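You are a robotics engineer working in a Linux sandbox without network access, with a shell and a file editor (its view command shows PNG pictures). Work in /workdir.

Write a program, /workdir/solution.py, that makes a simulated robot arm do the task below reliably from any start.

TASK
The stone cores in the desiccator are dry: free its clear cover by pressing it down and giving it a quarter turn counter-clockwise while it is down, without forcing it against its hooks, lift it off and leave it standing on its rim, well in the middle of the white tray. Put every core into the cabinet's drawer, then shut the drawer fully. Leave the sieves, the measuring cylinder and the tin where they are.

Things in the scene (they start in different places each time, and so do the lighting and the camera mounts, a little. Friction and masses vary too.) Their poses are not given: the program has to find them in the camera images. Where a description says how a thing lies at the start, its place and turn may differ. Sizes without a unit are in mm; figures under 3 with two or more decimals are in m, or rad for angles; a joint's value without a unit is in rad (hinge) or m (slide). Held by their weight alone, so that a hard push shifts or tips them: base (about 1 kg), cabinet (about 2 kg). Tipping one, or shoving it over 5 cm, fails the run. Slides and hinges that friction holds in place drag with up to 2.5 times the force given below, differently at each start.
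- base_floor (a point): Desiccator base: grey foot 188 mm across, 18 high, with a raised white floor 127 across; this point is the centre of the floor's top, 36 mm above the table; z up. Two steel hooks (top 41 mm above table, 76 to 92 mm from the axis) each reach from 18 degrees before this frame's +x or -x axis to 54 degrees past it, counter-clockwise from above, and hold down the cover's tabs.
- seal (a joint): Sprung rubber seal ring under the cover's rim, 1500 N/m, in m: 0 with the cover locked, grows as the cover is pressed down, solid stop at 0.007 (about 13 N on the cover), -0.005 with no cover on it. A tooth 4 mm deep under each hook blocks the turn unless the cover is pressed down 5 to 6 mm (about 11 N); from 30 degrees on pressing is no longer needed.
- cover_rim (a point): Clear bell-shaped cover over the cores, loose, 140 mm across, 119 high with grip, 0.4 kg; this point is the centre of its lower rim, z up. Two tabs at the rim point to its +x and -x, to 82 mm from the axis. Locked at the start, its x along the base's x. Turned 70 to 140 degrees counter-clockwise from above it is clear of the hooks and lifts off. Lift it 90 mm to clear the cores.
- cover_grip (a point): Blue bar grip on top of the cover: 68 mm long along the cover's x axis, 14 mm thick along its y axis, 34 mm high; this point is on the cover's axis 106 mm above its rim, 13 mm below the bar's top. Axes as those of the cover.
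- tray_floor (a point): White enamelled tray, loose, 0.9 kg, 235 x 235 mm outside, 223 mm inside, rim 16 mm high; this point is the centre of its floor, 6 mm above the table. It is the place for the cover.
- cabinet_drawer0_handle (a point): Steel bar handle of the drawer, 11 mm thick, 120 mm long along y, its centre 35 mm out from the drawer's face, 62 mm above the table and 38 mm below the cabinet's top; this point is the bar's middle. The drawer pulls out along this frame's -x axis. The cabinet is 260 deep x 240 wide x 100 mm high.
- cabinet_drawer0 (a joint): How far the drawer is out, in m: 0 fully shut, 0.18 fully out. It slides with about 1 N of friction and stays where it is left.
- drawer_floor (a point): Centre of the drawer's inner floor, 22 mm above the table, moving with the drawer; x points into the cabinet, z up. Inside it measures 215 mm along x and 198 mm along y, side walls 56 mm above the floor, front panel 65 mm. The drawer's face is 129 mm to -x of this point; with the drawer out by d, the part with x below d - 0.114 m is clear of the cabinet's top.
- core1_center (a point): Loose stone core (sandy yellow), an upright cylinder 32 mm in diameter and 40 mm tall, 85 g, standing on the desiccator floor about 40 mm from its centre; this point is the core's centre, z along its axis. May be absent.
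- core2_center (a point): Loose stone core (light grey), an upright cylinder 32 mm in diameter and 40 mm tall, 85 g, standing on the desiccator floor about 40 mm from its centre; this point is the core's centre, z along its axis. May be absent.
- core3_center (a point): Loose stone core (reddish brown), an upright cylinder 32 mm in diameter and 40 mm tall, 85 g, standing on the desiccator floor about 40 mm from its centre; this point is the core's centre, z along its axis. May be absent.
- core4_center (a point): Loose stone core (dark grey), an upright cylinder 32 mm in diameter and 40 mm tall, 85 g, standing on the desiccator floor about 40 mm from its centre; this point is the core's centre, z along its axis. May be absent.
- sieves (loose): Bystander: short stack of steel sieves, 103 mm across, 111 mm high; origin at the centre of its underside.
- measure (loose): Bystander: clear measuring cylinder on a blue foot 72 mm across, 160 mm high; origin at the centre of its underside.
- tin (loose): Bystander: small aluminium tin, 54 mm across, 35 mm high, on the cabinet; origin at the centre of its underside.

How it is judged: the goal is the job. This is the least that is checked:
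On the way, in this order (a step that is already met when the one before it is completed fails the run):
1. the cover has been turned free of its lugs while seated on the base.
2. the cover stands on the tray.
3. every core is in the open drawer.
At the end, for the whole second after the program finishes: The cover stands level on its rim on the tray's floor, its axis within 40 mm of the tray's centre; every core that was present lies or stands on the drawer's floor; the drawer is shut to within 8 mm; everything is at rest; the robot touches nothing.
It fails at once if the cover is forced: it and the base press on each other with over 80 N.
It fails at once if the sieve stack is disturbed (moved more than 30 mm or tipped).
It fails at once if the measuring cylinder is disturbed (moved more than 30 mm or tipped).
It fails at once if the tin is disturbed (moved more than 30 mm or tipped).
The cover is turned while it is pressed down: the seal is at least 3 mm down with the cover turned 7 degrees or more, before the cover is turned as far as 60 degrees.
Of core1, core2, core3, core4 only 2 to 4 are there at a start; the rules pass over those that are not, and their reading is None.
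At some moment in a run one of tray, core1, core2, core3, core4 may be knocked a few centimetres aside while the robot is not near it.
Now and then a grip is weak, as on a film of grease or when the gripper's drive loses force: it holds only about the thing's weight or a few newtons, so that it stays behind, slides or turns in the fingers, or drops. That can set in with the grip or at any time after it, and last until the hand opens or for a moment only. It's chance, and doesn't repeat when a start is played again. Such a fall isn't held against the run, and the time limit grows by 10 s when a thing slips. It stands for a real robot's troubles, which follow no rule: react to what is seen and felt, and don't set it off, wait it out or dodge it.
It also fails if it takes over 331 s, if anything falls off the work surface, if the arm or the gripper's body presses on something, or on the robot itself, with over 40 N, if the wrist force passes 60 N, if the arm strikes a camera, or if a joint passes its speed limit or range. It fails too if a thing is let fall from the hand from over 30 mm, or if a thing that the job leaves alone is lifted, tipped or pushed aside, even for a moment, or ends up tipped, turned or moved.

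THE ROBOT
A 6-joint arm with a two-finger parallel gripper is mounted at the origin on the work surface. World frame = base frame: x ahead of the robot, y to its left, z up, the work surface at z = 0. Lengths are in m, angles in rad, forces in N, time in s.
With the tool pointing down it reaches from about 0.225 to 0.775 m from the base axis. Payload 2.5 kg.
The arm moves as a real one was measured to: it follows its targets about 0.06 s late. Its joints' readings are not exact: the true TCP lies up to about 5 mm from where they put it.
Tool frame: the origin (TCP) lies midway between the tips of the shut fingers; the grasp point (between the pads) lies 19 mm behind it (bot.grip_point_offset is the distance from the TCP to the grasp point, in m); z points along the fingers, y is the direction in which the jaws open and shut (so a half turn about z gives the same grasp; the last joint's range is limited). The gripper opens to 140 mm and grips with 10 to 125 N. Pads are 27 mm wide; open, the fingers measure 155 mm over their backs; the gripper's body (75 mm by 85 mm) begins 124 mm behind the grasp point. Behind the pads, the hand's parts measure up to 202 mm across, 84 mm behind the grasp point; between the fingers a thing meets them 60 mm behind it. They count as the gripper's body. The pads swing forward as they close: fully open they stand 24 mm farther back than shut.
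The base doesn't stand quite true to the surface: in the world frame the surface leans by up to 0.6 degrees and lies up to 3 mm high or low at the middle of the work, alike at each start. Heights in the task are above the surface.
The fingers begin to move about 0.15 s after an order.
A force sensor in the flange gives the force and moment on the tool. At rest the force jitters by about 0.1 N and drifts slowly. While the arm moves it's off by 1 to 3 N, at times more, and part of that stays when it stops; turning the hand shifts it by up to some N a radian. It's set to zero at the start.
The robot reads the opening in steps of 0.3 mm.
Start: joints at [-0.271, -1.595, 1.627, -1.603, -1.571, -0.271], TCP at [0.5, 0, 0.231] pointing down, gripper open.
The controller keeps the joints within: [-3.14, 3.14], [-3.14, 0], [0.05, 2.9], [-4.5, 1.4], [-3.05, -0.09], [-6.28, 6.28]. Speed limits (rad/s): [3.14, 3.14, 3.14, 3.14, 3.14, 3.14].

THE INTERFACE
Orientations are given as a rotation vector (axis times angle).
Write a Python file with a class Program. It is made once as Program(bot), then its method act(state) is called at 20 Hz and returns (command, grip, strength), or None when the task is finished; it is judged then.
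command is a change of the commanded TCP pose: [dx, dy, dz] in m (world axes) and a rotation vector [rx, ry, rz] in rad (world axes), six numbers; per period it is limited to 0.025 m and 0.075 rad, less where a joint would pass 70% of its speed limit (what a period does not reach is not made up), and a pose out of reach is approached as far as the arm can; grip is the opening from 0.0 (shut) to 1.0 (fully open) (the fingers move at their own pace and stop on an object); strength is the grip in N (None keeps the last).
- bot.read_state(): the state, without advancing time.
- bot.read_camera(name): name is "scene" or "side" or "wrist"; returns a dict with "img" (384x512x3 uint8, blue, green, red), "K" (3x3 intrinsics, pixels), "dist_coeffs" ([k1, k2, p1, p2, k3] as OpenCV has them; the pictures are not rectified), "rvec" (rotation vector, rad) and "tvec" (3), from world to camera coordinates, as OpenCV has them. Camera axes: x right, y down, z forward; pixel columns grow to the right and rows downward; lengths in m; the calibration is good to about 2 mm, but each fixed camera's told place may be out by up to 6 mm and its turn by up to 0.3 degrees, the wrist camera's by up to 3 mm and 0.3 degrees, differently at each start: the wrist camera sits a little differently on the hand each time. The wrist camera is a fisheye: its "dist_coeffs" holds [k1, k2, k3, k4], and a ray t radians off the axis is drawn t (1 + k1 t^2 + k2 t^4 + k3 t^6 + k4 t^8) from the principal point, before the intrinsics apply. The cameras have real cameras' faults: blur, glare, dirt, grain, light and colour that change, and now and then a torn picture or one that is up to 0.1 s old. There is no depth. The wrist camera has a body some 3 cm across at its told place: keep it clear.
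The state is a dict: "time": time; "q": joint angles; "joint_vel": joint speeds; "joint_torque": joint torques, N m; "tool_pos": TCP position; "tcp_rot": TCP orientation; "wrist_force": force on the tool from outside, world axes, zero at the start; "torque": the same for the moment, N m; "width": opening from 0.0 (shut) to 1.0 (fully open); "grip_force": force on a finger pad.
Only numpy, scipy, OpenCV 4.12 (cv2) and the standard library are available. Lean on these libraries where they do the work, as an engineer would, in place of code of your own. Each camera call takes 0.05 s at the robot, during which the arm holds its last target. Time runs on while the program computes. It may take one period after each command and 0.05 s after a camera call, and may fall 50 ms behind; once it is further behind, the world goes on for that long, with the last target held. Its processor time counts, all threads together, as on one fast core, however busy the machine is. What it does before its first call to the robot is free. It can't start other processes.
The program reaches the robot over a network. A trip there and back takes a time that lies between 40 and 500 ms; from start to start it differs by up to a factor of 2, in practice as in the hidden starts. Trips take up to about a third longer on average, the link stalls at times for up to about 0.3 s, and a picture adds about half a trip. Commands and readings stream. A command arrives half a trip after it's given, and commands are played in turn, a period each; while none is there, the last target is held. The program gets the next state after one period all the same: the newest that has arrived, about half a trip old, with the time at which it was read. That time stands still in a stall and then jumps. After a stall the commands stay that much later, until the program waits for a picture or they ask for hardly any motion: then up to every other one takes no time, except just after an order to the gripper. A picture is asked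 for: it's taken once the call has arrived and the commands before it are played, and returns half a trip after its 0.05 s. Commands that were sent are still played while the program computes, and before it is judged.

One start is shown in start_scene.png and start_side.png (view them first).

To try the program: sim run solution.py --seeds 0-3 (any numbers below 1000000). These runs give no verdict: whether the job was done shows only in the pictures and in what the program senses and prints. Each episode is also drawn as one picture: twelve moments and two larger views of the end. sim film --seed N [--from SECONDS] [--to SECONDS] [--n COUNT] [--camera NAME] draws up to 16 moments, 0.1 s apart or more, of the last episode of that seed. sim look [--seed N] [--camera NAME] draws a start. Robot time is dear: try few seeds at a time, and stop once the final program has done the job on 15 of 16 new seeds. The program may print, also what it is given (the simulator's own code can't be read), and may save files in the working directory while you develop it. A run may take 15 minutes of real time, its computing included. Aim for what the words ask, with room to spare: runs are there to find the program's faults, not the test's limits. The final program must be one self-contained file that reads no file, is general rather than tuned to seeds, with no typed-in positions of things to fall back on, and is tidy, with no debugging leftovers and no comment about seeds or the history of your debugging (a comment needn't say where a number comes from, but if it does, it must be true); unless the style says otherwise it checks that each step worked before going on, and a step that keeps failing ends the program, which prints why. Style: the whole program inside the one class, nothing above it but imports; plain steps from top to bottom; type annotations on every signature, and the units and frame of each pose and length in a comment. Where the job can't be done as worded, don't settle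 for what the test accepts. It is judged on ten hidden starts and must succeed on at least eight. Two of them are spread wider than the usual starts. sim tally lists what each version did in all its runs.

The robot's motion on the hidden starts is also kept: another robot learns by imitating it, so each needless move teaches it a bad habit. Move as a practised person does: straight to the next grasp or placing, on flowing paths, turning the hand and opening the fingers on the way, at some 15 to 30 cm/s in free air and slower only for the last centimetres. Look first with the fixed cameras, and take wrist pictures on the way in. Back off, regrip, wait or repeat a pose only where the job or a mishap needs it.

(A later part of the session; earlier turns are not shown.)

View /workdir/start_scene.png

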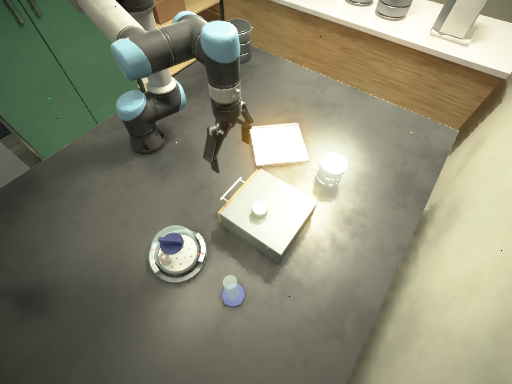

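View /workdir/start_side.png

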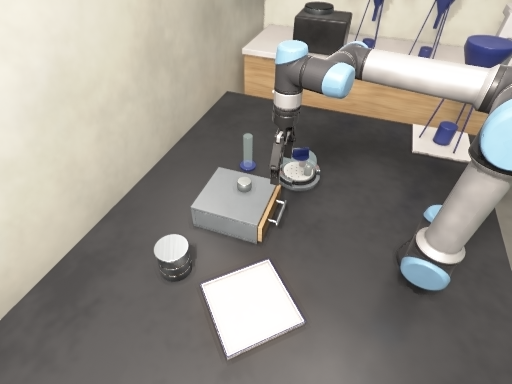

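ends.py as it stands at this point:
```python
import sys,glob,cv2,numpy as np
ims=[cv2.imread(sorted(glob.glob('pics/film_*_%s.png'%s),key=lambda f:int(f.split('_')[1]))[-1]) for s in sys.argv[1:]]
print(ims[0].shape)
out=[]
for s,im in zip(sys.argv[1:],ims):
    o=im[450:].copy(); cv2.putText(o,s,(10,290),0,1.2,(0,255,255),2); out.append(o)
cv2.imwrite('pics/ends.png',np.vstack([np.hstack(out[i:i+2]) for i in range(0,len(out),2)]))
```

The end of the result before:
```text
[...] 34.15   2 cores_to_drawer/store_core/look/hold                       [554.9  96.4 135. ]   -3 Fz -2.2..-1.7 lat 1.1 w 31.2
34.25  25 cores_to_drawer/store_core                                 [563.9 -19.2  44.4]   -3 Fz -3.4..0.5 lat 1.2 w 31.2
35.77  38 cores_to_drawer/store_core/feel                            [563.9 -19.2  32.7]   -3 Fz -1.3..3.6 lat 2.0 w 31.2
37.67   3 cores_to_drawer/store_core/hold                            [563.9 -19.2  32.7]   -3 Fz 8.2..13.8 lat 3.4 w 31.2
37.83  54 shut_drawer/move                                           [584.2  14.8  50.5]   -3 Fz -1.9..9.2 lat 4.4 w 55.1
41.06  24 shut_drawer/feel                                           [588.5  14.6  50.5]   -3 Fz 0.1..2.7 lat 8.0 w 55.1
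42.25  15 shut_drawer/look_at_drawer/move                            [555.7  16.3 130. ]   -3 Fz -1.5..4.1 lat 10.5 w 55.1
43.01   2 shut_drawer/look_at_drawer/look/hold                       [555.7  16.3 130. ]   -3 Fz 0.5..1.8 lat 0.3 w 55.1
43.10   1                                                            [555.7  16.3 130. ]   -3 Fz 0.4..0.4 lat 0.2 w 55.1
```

```bash
cd /workdir && md5sum solution.py; sim run solution.py --seeds 122-125 2>&1 | grep -v drawn; python3 ends.py 122 123 124 125
```

View /workdir/pics/ends.png

```text
f3cc3c181037e7170fca524af3599978  solution.py
seed 122: ran (64.19 s, 0.45 s of it while the program computed)
  peaks (forces smoothed over 0.04 s; joint_speed as a share of its limit): {'wrist_N': 18.83, 'joint_speed': 0.5}
  printed:
    Done: the cover stands on the tray and 3 cores are shut in the drawer.
seed 123: ran (39.65 s, 0.34 s of it while the program computed)
  peaks (forces smoothed over 0.04 s; joint_speed as a share of its limit): {'wrist_N': 11.82, 'joint_speed': 0.48}
  printed:
    Done: the cover stands on the tray and 2 cores are shut in the drawer.
seed 124: ran (42.99 s, 0.32 s of it while the program computed)
  peaks (forces smoothed over 0.04 s; joint_speed as a share of its limit): {'wrist_N': 13.04, 'joint_speed': 0.48}
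  printed:
    Done: the cover stands on the tray and 2 cores are shut in the drawer.
seed 125: ran (57.11 s, 0.51 s of it while the program computed)
  peaks (forces smoothed over 0.04 s; joint_speed as a share of its limit): {'wrist_N': 15.14, 'joint_speed': 0.6}
  printed:
    Done: the cover stands on the tray and 4 cores are shut in the drawer.
4 run
(1125, 1200, 3)
```

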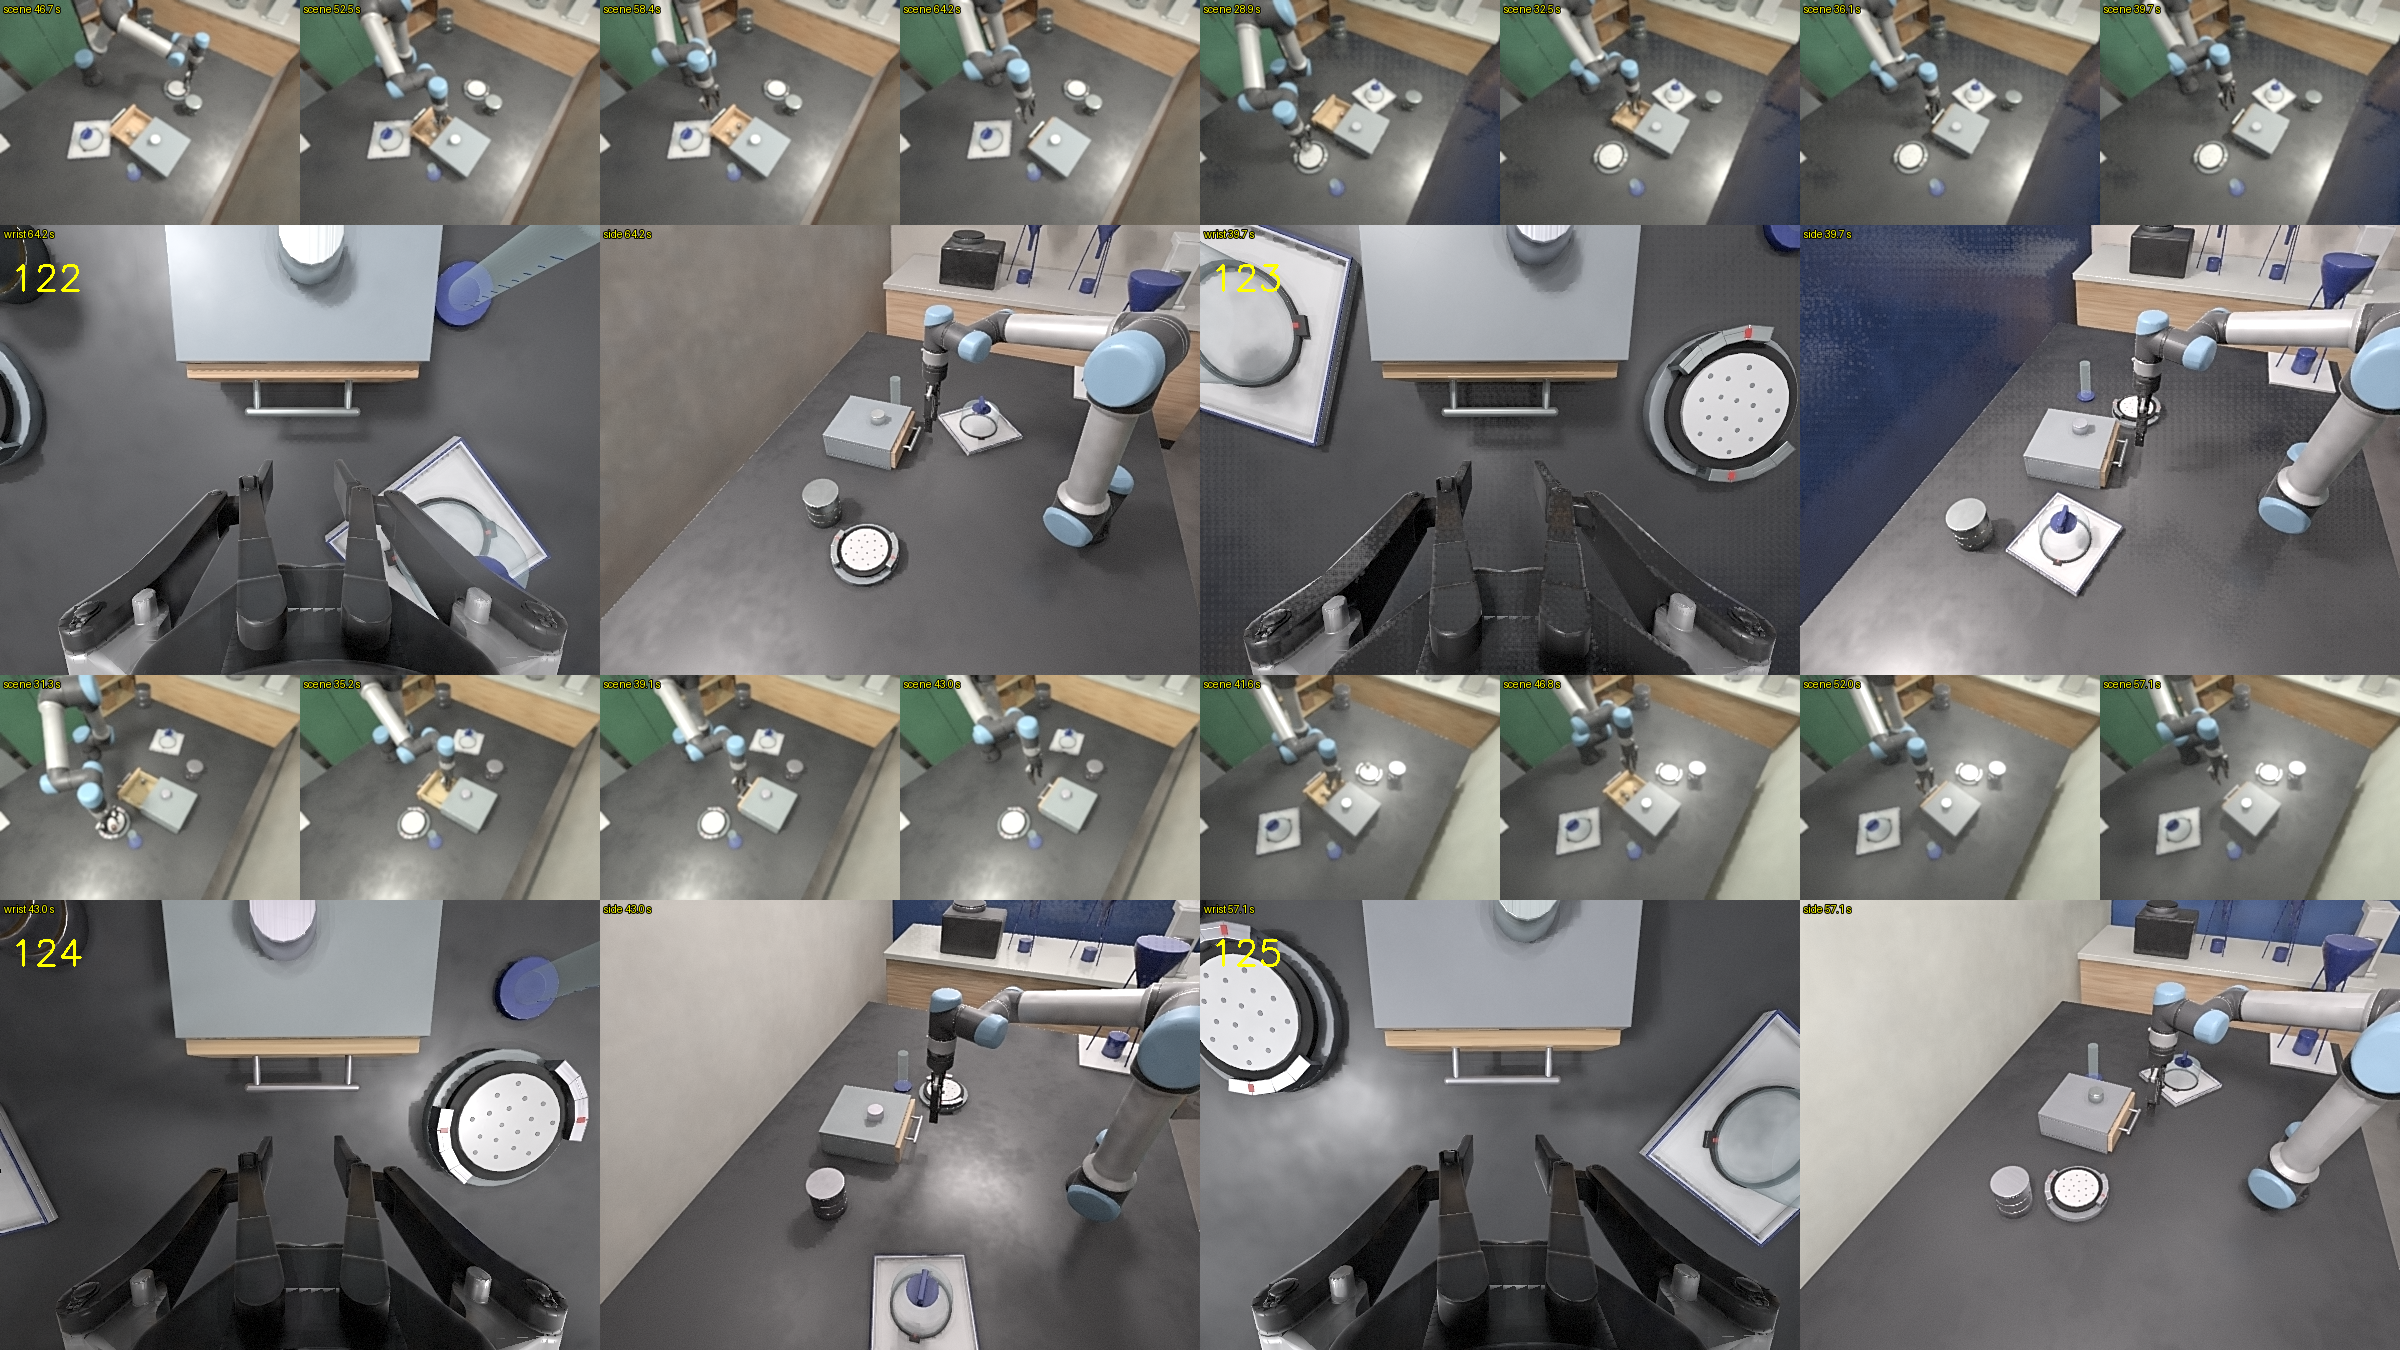

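```bash
cd /workdir && sim film --seed 122 --from 30 --to 58 --n 16 --camera side | tail -1 | awk '{print $NF}' | xargs -I{} cp {} pics/y.png; sim run solution.py --seeds 126-129 2>&1 | grep -v drawn; python3 ends.py 126 127 128 129
```

View /workdir/pics/y.png

View /workdir/pics/ends.png

```text
seed 126: ran (67.05 s, 0.48 s of it while the program computed)
  peaks (forces smoothed over 0.04 s; joint_speed as a share of its limit): {'wrist_N': 11.81, 'joint_speed': 0.52}
  printed:
    The cover is not where it should be: looking for it.
    Done: the cover stands on the tray and 4 cores are shut in the drawer.
seed 127: ran (44.99 s, 0.41 s of it while the program computed)
  peaks (forces smoothed over 0.04 s; joint_speed as a share of its limit): {'wrist_N': 15.5, 'joint_speed': 0.55}
  printed:
    Done: the cover stands on the tray and 3 cores are shut in the drawer.
seed 128: ran (55.63 s, 0.5 s of it while the program computed)
  peaks (forces smoothed over 0.04 s; joint_speed as a share of its limit): {'wrist_N': 28.72, 'joint_speed': 0.48}
  printed:
    Done: the cover stands on the tray and 4 cores are shut in the drawer.
seed 129: ran (50.79 s, 0.42 s of it while the program computed)
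  peaks (forces smoothed over 0.04 s; joint_speed as a share of its limit): {'wrist_N': 15.67, 'joint_speed': 0.48}
  printed:
    The cover is not where it should be: looking for it.
    Done: the cover stands on the tray and 3 cores are shut in the drawer.
4 run
(1125, 1200, 3)
```

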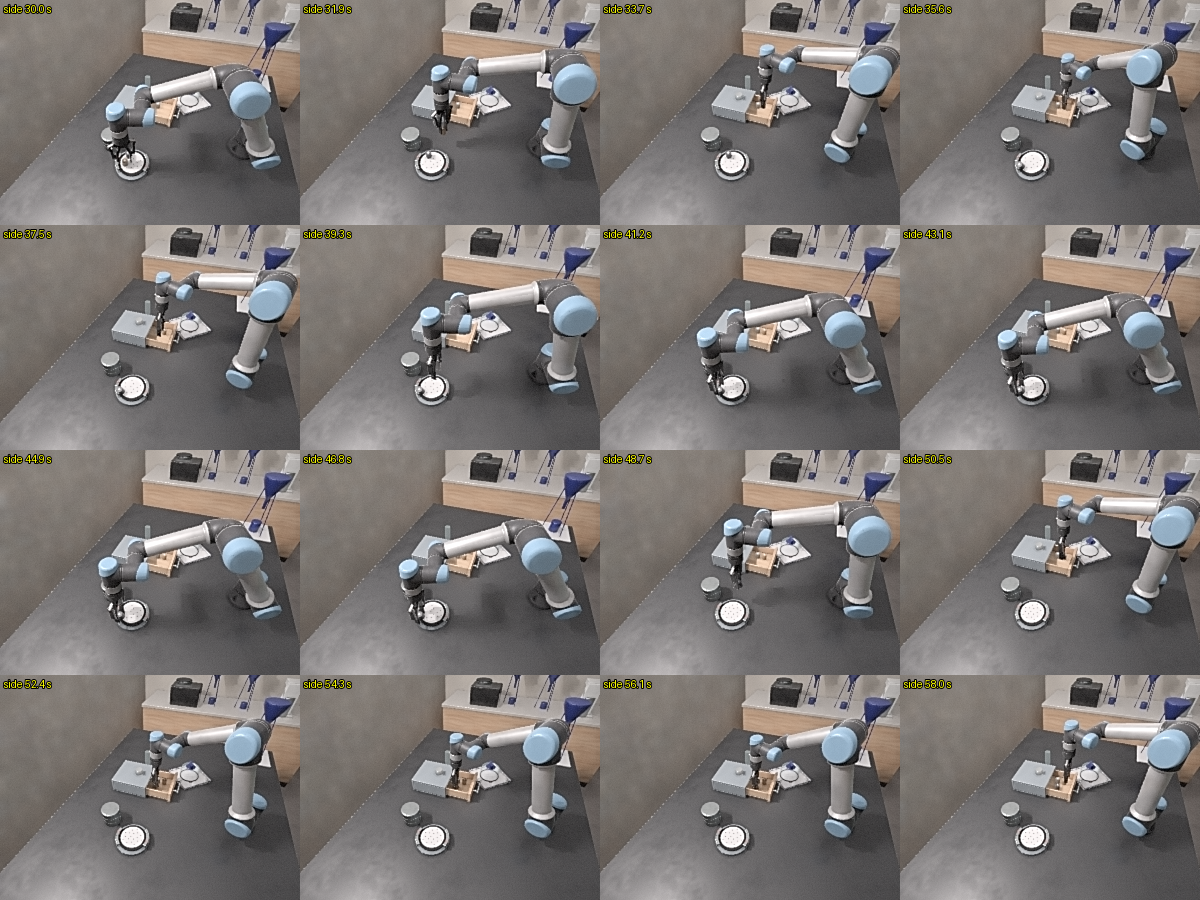

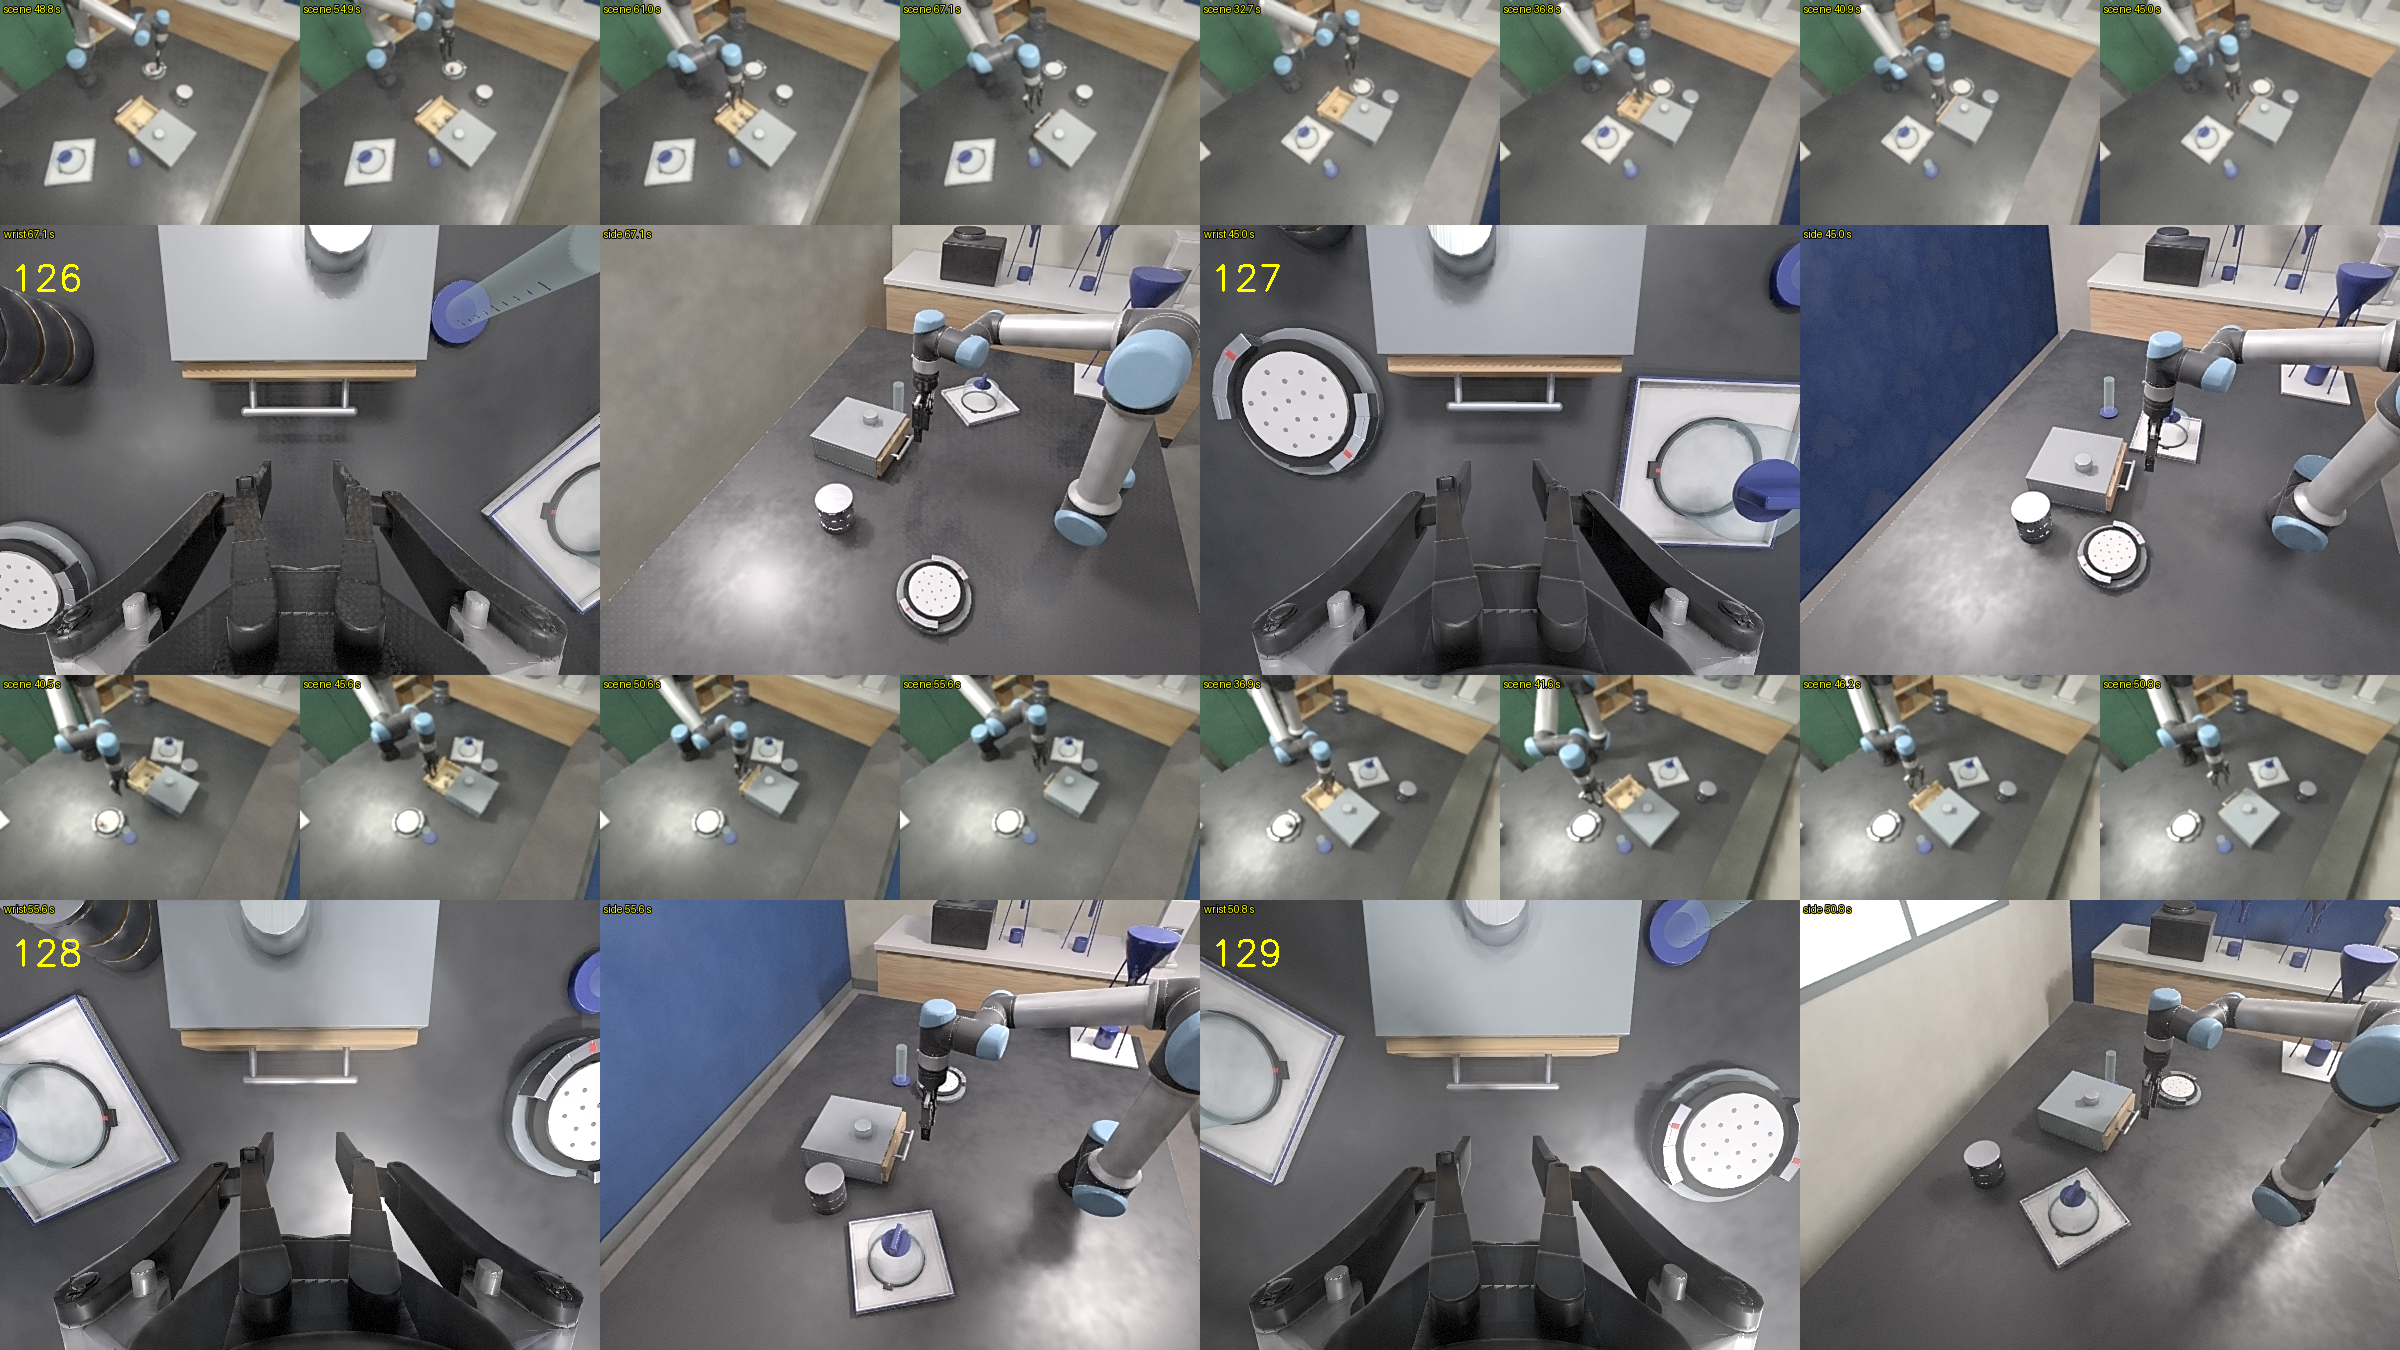

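```bash
cd /workdir && sim run solution.py --seeds 130-133 2>&1 | grep -v drawn; python3 ends.py 130 131 132 133
```

View /workdir/pics/ends.png

```text
seed 130: ran (48.02 s, 0.31 s of it while the program computed)
  peaks (forces smoothed over 0.04 s; joint_speed as a share of its limit): {'wrist_N': 25.92, 'joint_speed': 0.48}
  printed:
    Done: the cover stands on the tray and 2 cores are shut in the drawer.
seed 131: ran (40.02 s, 0.32 s of it while the program computed)
  peaks (forces smoothed over 0.04 s; joint_speed as a share of its limit): {'wrist_N': 18.45, 'joint_speed': 0.54}
  printed:
    Done: the cover stands on the tray and 2 cores are shut in the drawer.
seed 132: ran (54.09 s, 0.42 s of it while the program computed)
  peaks (forces smoothed over 0.04 s; joint_speed as a share of its limit): {'wrist_N': 11.83, 'joint_speed': 0.48}
  printed:
    Done: the cover stands on the tray and 3 cores are shut in the drawer.
seed 133: ran (55.66 s, 0.52 s of it while the program computed)
  peaks (forces smoothed over 0.04 s; joint_speed as a share of its limit): {'wrist_N': 12.72, 'joint_speed': 0.59}
  printed:
    Done: the cover stands on the tray and 4 cores are shut in the drawer.
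4 run
(1125, 1200, 3)
```

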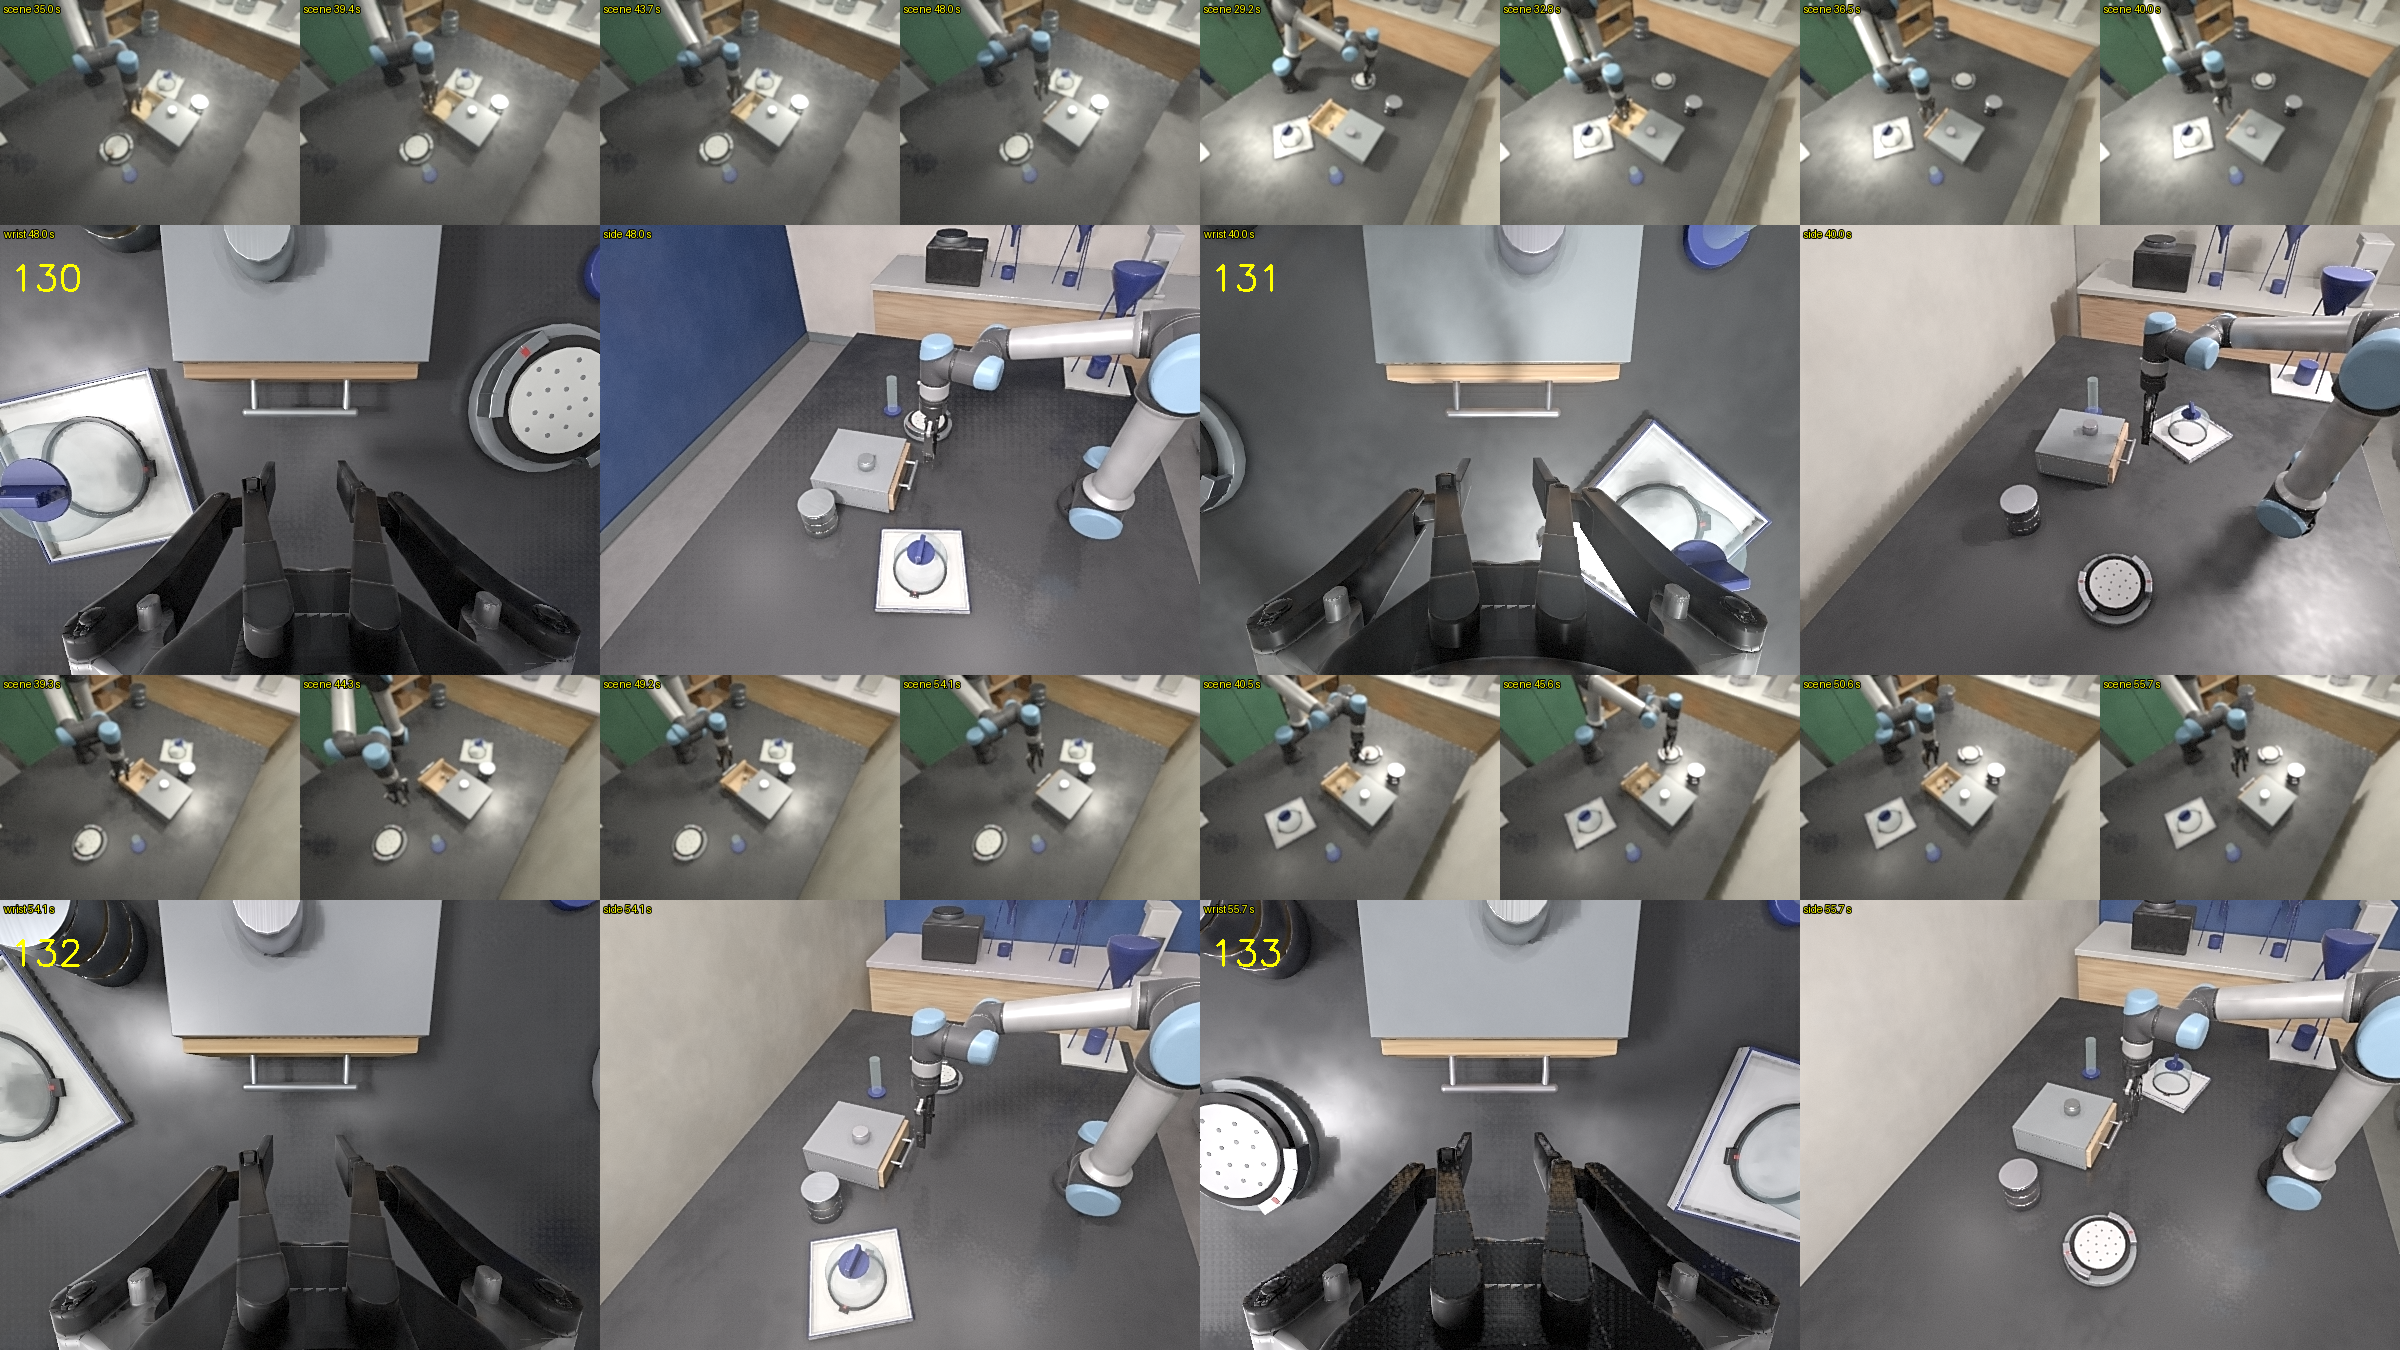

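```bash
cd /workdir && sim run solution.py --seeds 134-137 2>&1 | grep -v drawn; sim run solution.py --seeds 109 2>&1 | grep -v drawn; python3 ends.py 134 135 136 137 109 108
```

View /workdir/pics/ends.png

```text
seed 134: ran (50.57 s, 0.31 s of it while the program computed)
  peaks (forces smoothed over 0.04 s; joint_speed as a share of its limit): {'wrist_N': 14.72, 'joint_speed': 0.48}
  printed:
    Done: the cover stands on the tray and 2 cores are shut in the drawer.
seed 135: ran (38.98 s, 0.28 s of it while the program computed)
  peaks (forces smoothed over 0.04 s; joint_speed as a share of its limit): {'wrist_N': 11.64, 'joint_speed': 0.52}
  printed:
    Done: the cover stands on the tray and 2 cores are shut in the drawer.
seed 136: ran (54.92 s, 0.42 s of it while the program computed)
  peaks (forces smoothed over 0.04 s; joint_speed as a share of its limit): {'wrist_N': 13.99, 'joint_speed': 0.51}
  printed:
    Done: the cover stands on the tray and 3 cores are shut in the drawer.
seed 137: ran (36.38 s, 0.34 s of it while the program computed)
  peaks (forces smoothed over 0.04 s; joint_speed as a share of its limit): {'wrist_N': 10.63, 'joint_speed': 0.58}
  printed:
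    Done: the cover stands on the tray and 2 cores are shut in the drawer.
4 run
seed 109: ran (42.43 s, 0.26 s of it while the program computed)
  peaks (forces smoothed over 0.04 s; joint_speed as a share of its limit): {'wrist_N': 12.35, 'joint_speed': 0.49}
  printed:
    Done: the cover stands on the tray and 2 cores are shut in the drawer.
1 run
(1125, 1200, 3)
```

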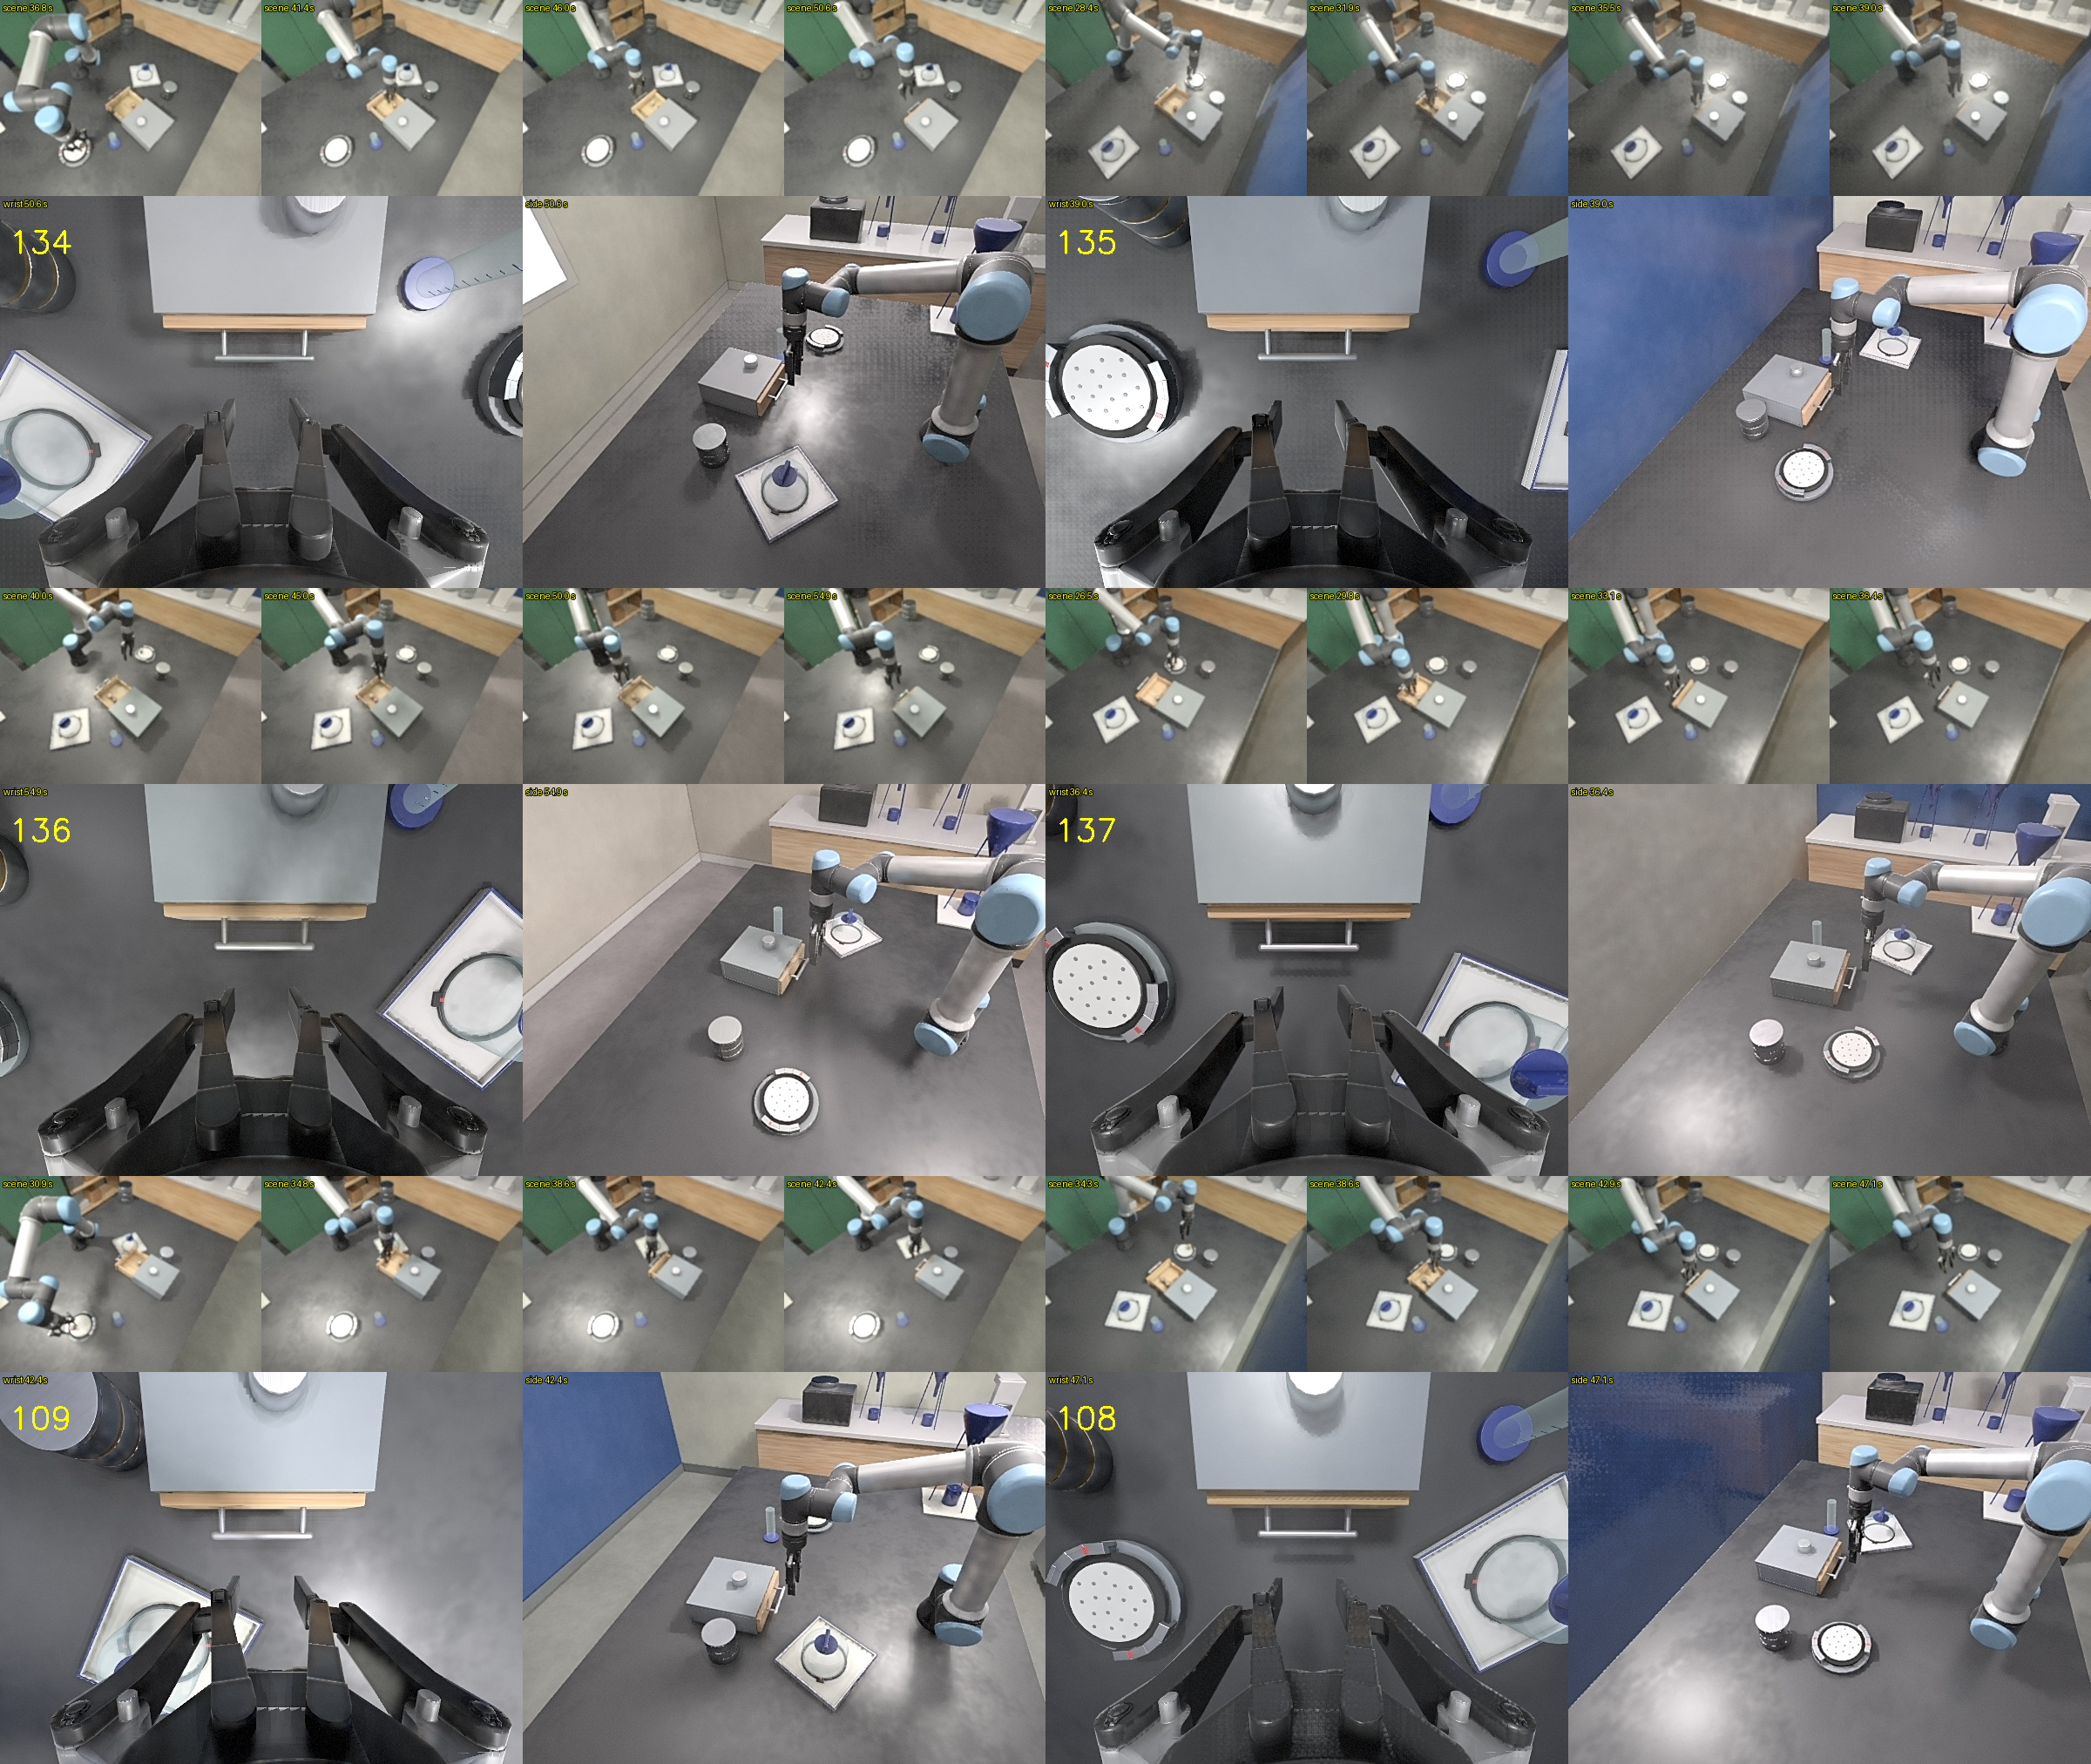

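```bash
cd /workdir && sim film --seed 109 --from 12 --to 20 --n 12 --camera side | tail -1 | awk '{print $NF}' | xargs -I{} cp {} pics/y.png; md5sum solution.py; python3 -m pyflakes solution.py; grep -n -i -E 'seed|debug|open\(|pickle' solution.py; wc -l solution.py; sim tally | tail -25
```

View /workdir/pics/y.png

```text
f3cc3c181037e7170fca524af3599978  solution.py
958 solution.py
versions 1-21: 88 runs
version 22, dev.py: 1 runs, on seeds 46; peak wrist force 61 N, highest fall 69 mm, largest shift of a thing to be left alone 94 mm
version 23, dev.py: 2 runs, on seeds 46-47; peak wrist force 69 N, highest fall 80 mm, largest shift of a thing to be left alone 0 mm
version 24, dev.py: 3 runs, on seeds 46,48-49; peak wrist force 61 N, highest fall 106 mm, largest shift of a thing to be left alone 9 mm
version 25, dev.py: 2 runs, on seeds 49-50; peak wrist force 15 N, highest fall 85 mm, largest shift of a thing to be left alone 0 mm
version 26, dev.py: 1 runs, on seeds 48; peak wrist force 15 N, highest fall 0 mm, largest shift of a thing to be left alone 2 mm
version 27, solution.py: 10 runs, on seeds 100-109; peak wrist force 16 N, highest fall 16 mm, largest shift of a thing to be left alone 1 mm
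version 28, dev.py: 41 runs, on seeds 109,200-239; peak wrist force 0 N, highest fall 0 mm, largest shift of a thing to be left alone 0 mm
version 29, solution.py: 12 runs, on seeds 110-121; peak wrist force 26 N, highest fall 0 mm, largest shift of a thing to be left alone 1 mm
version 30, dev.py: 2 runs, on seeds 110,120; peak wrist force 19 N, highest fall 0 mm, largest shift of a thing to be left alone 1 mm
version 31, dev.py: 4 runs, on seeds 112,115,120-121; peak wrist force 20 N, highest fall 0 mm, largest shift of a thing to be left alone 1 mm
version 32, dev.py: 1 runs, on seeds 120; peak wrist force 19 N, highest fall 0 mm, largest shift of a thing to be left alone 1 mm
version 33, solution.py as it stands: 17 runs, on seeds 109,122-137; peak wrist force 29 N, highest fall 0 mm, largest shift of a thing to be left alone 2 mm
```

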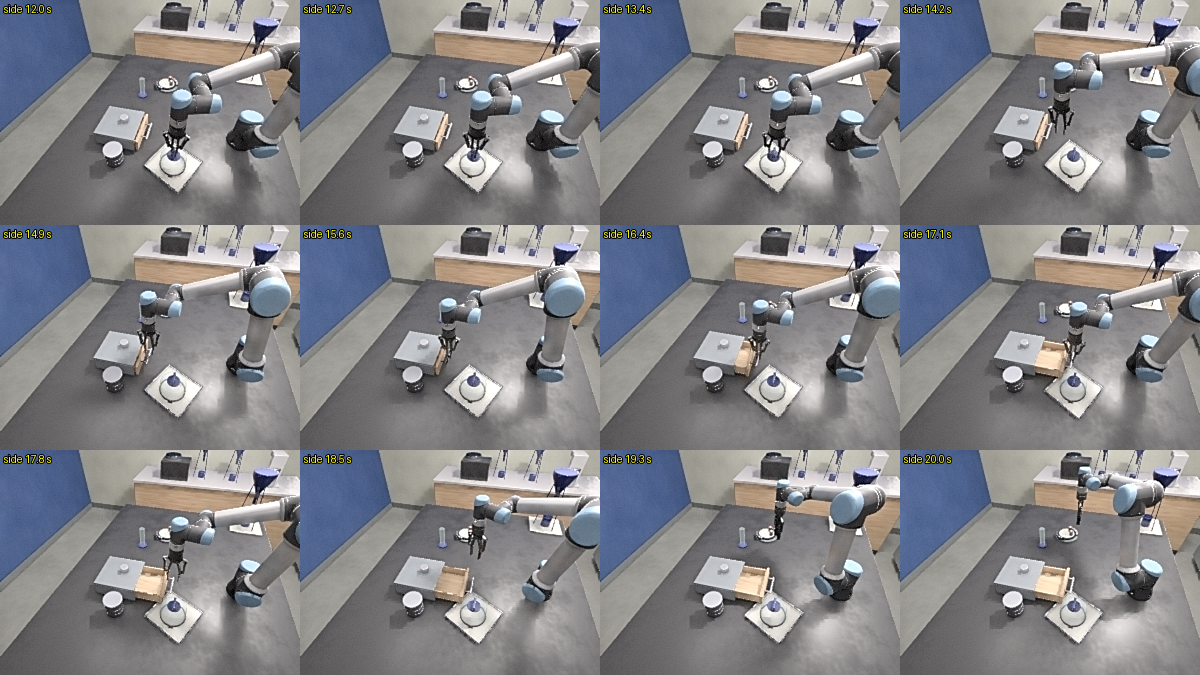

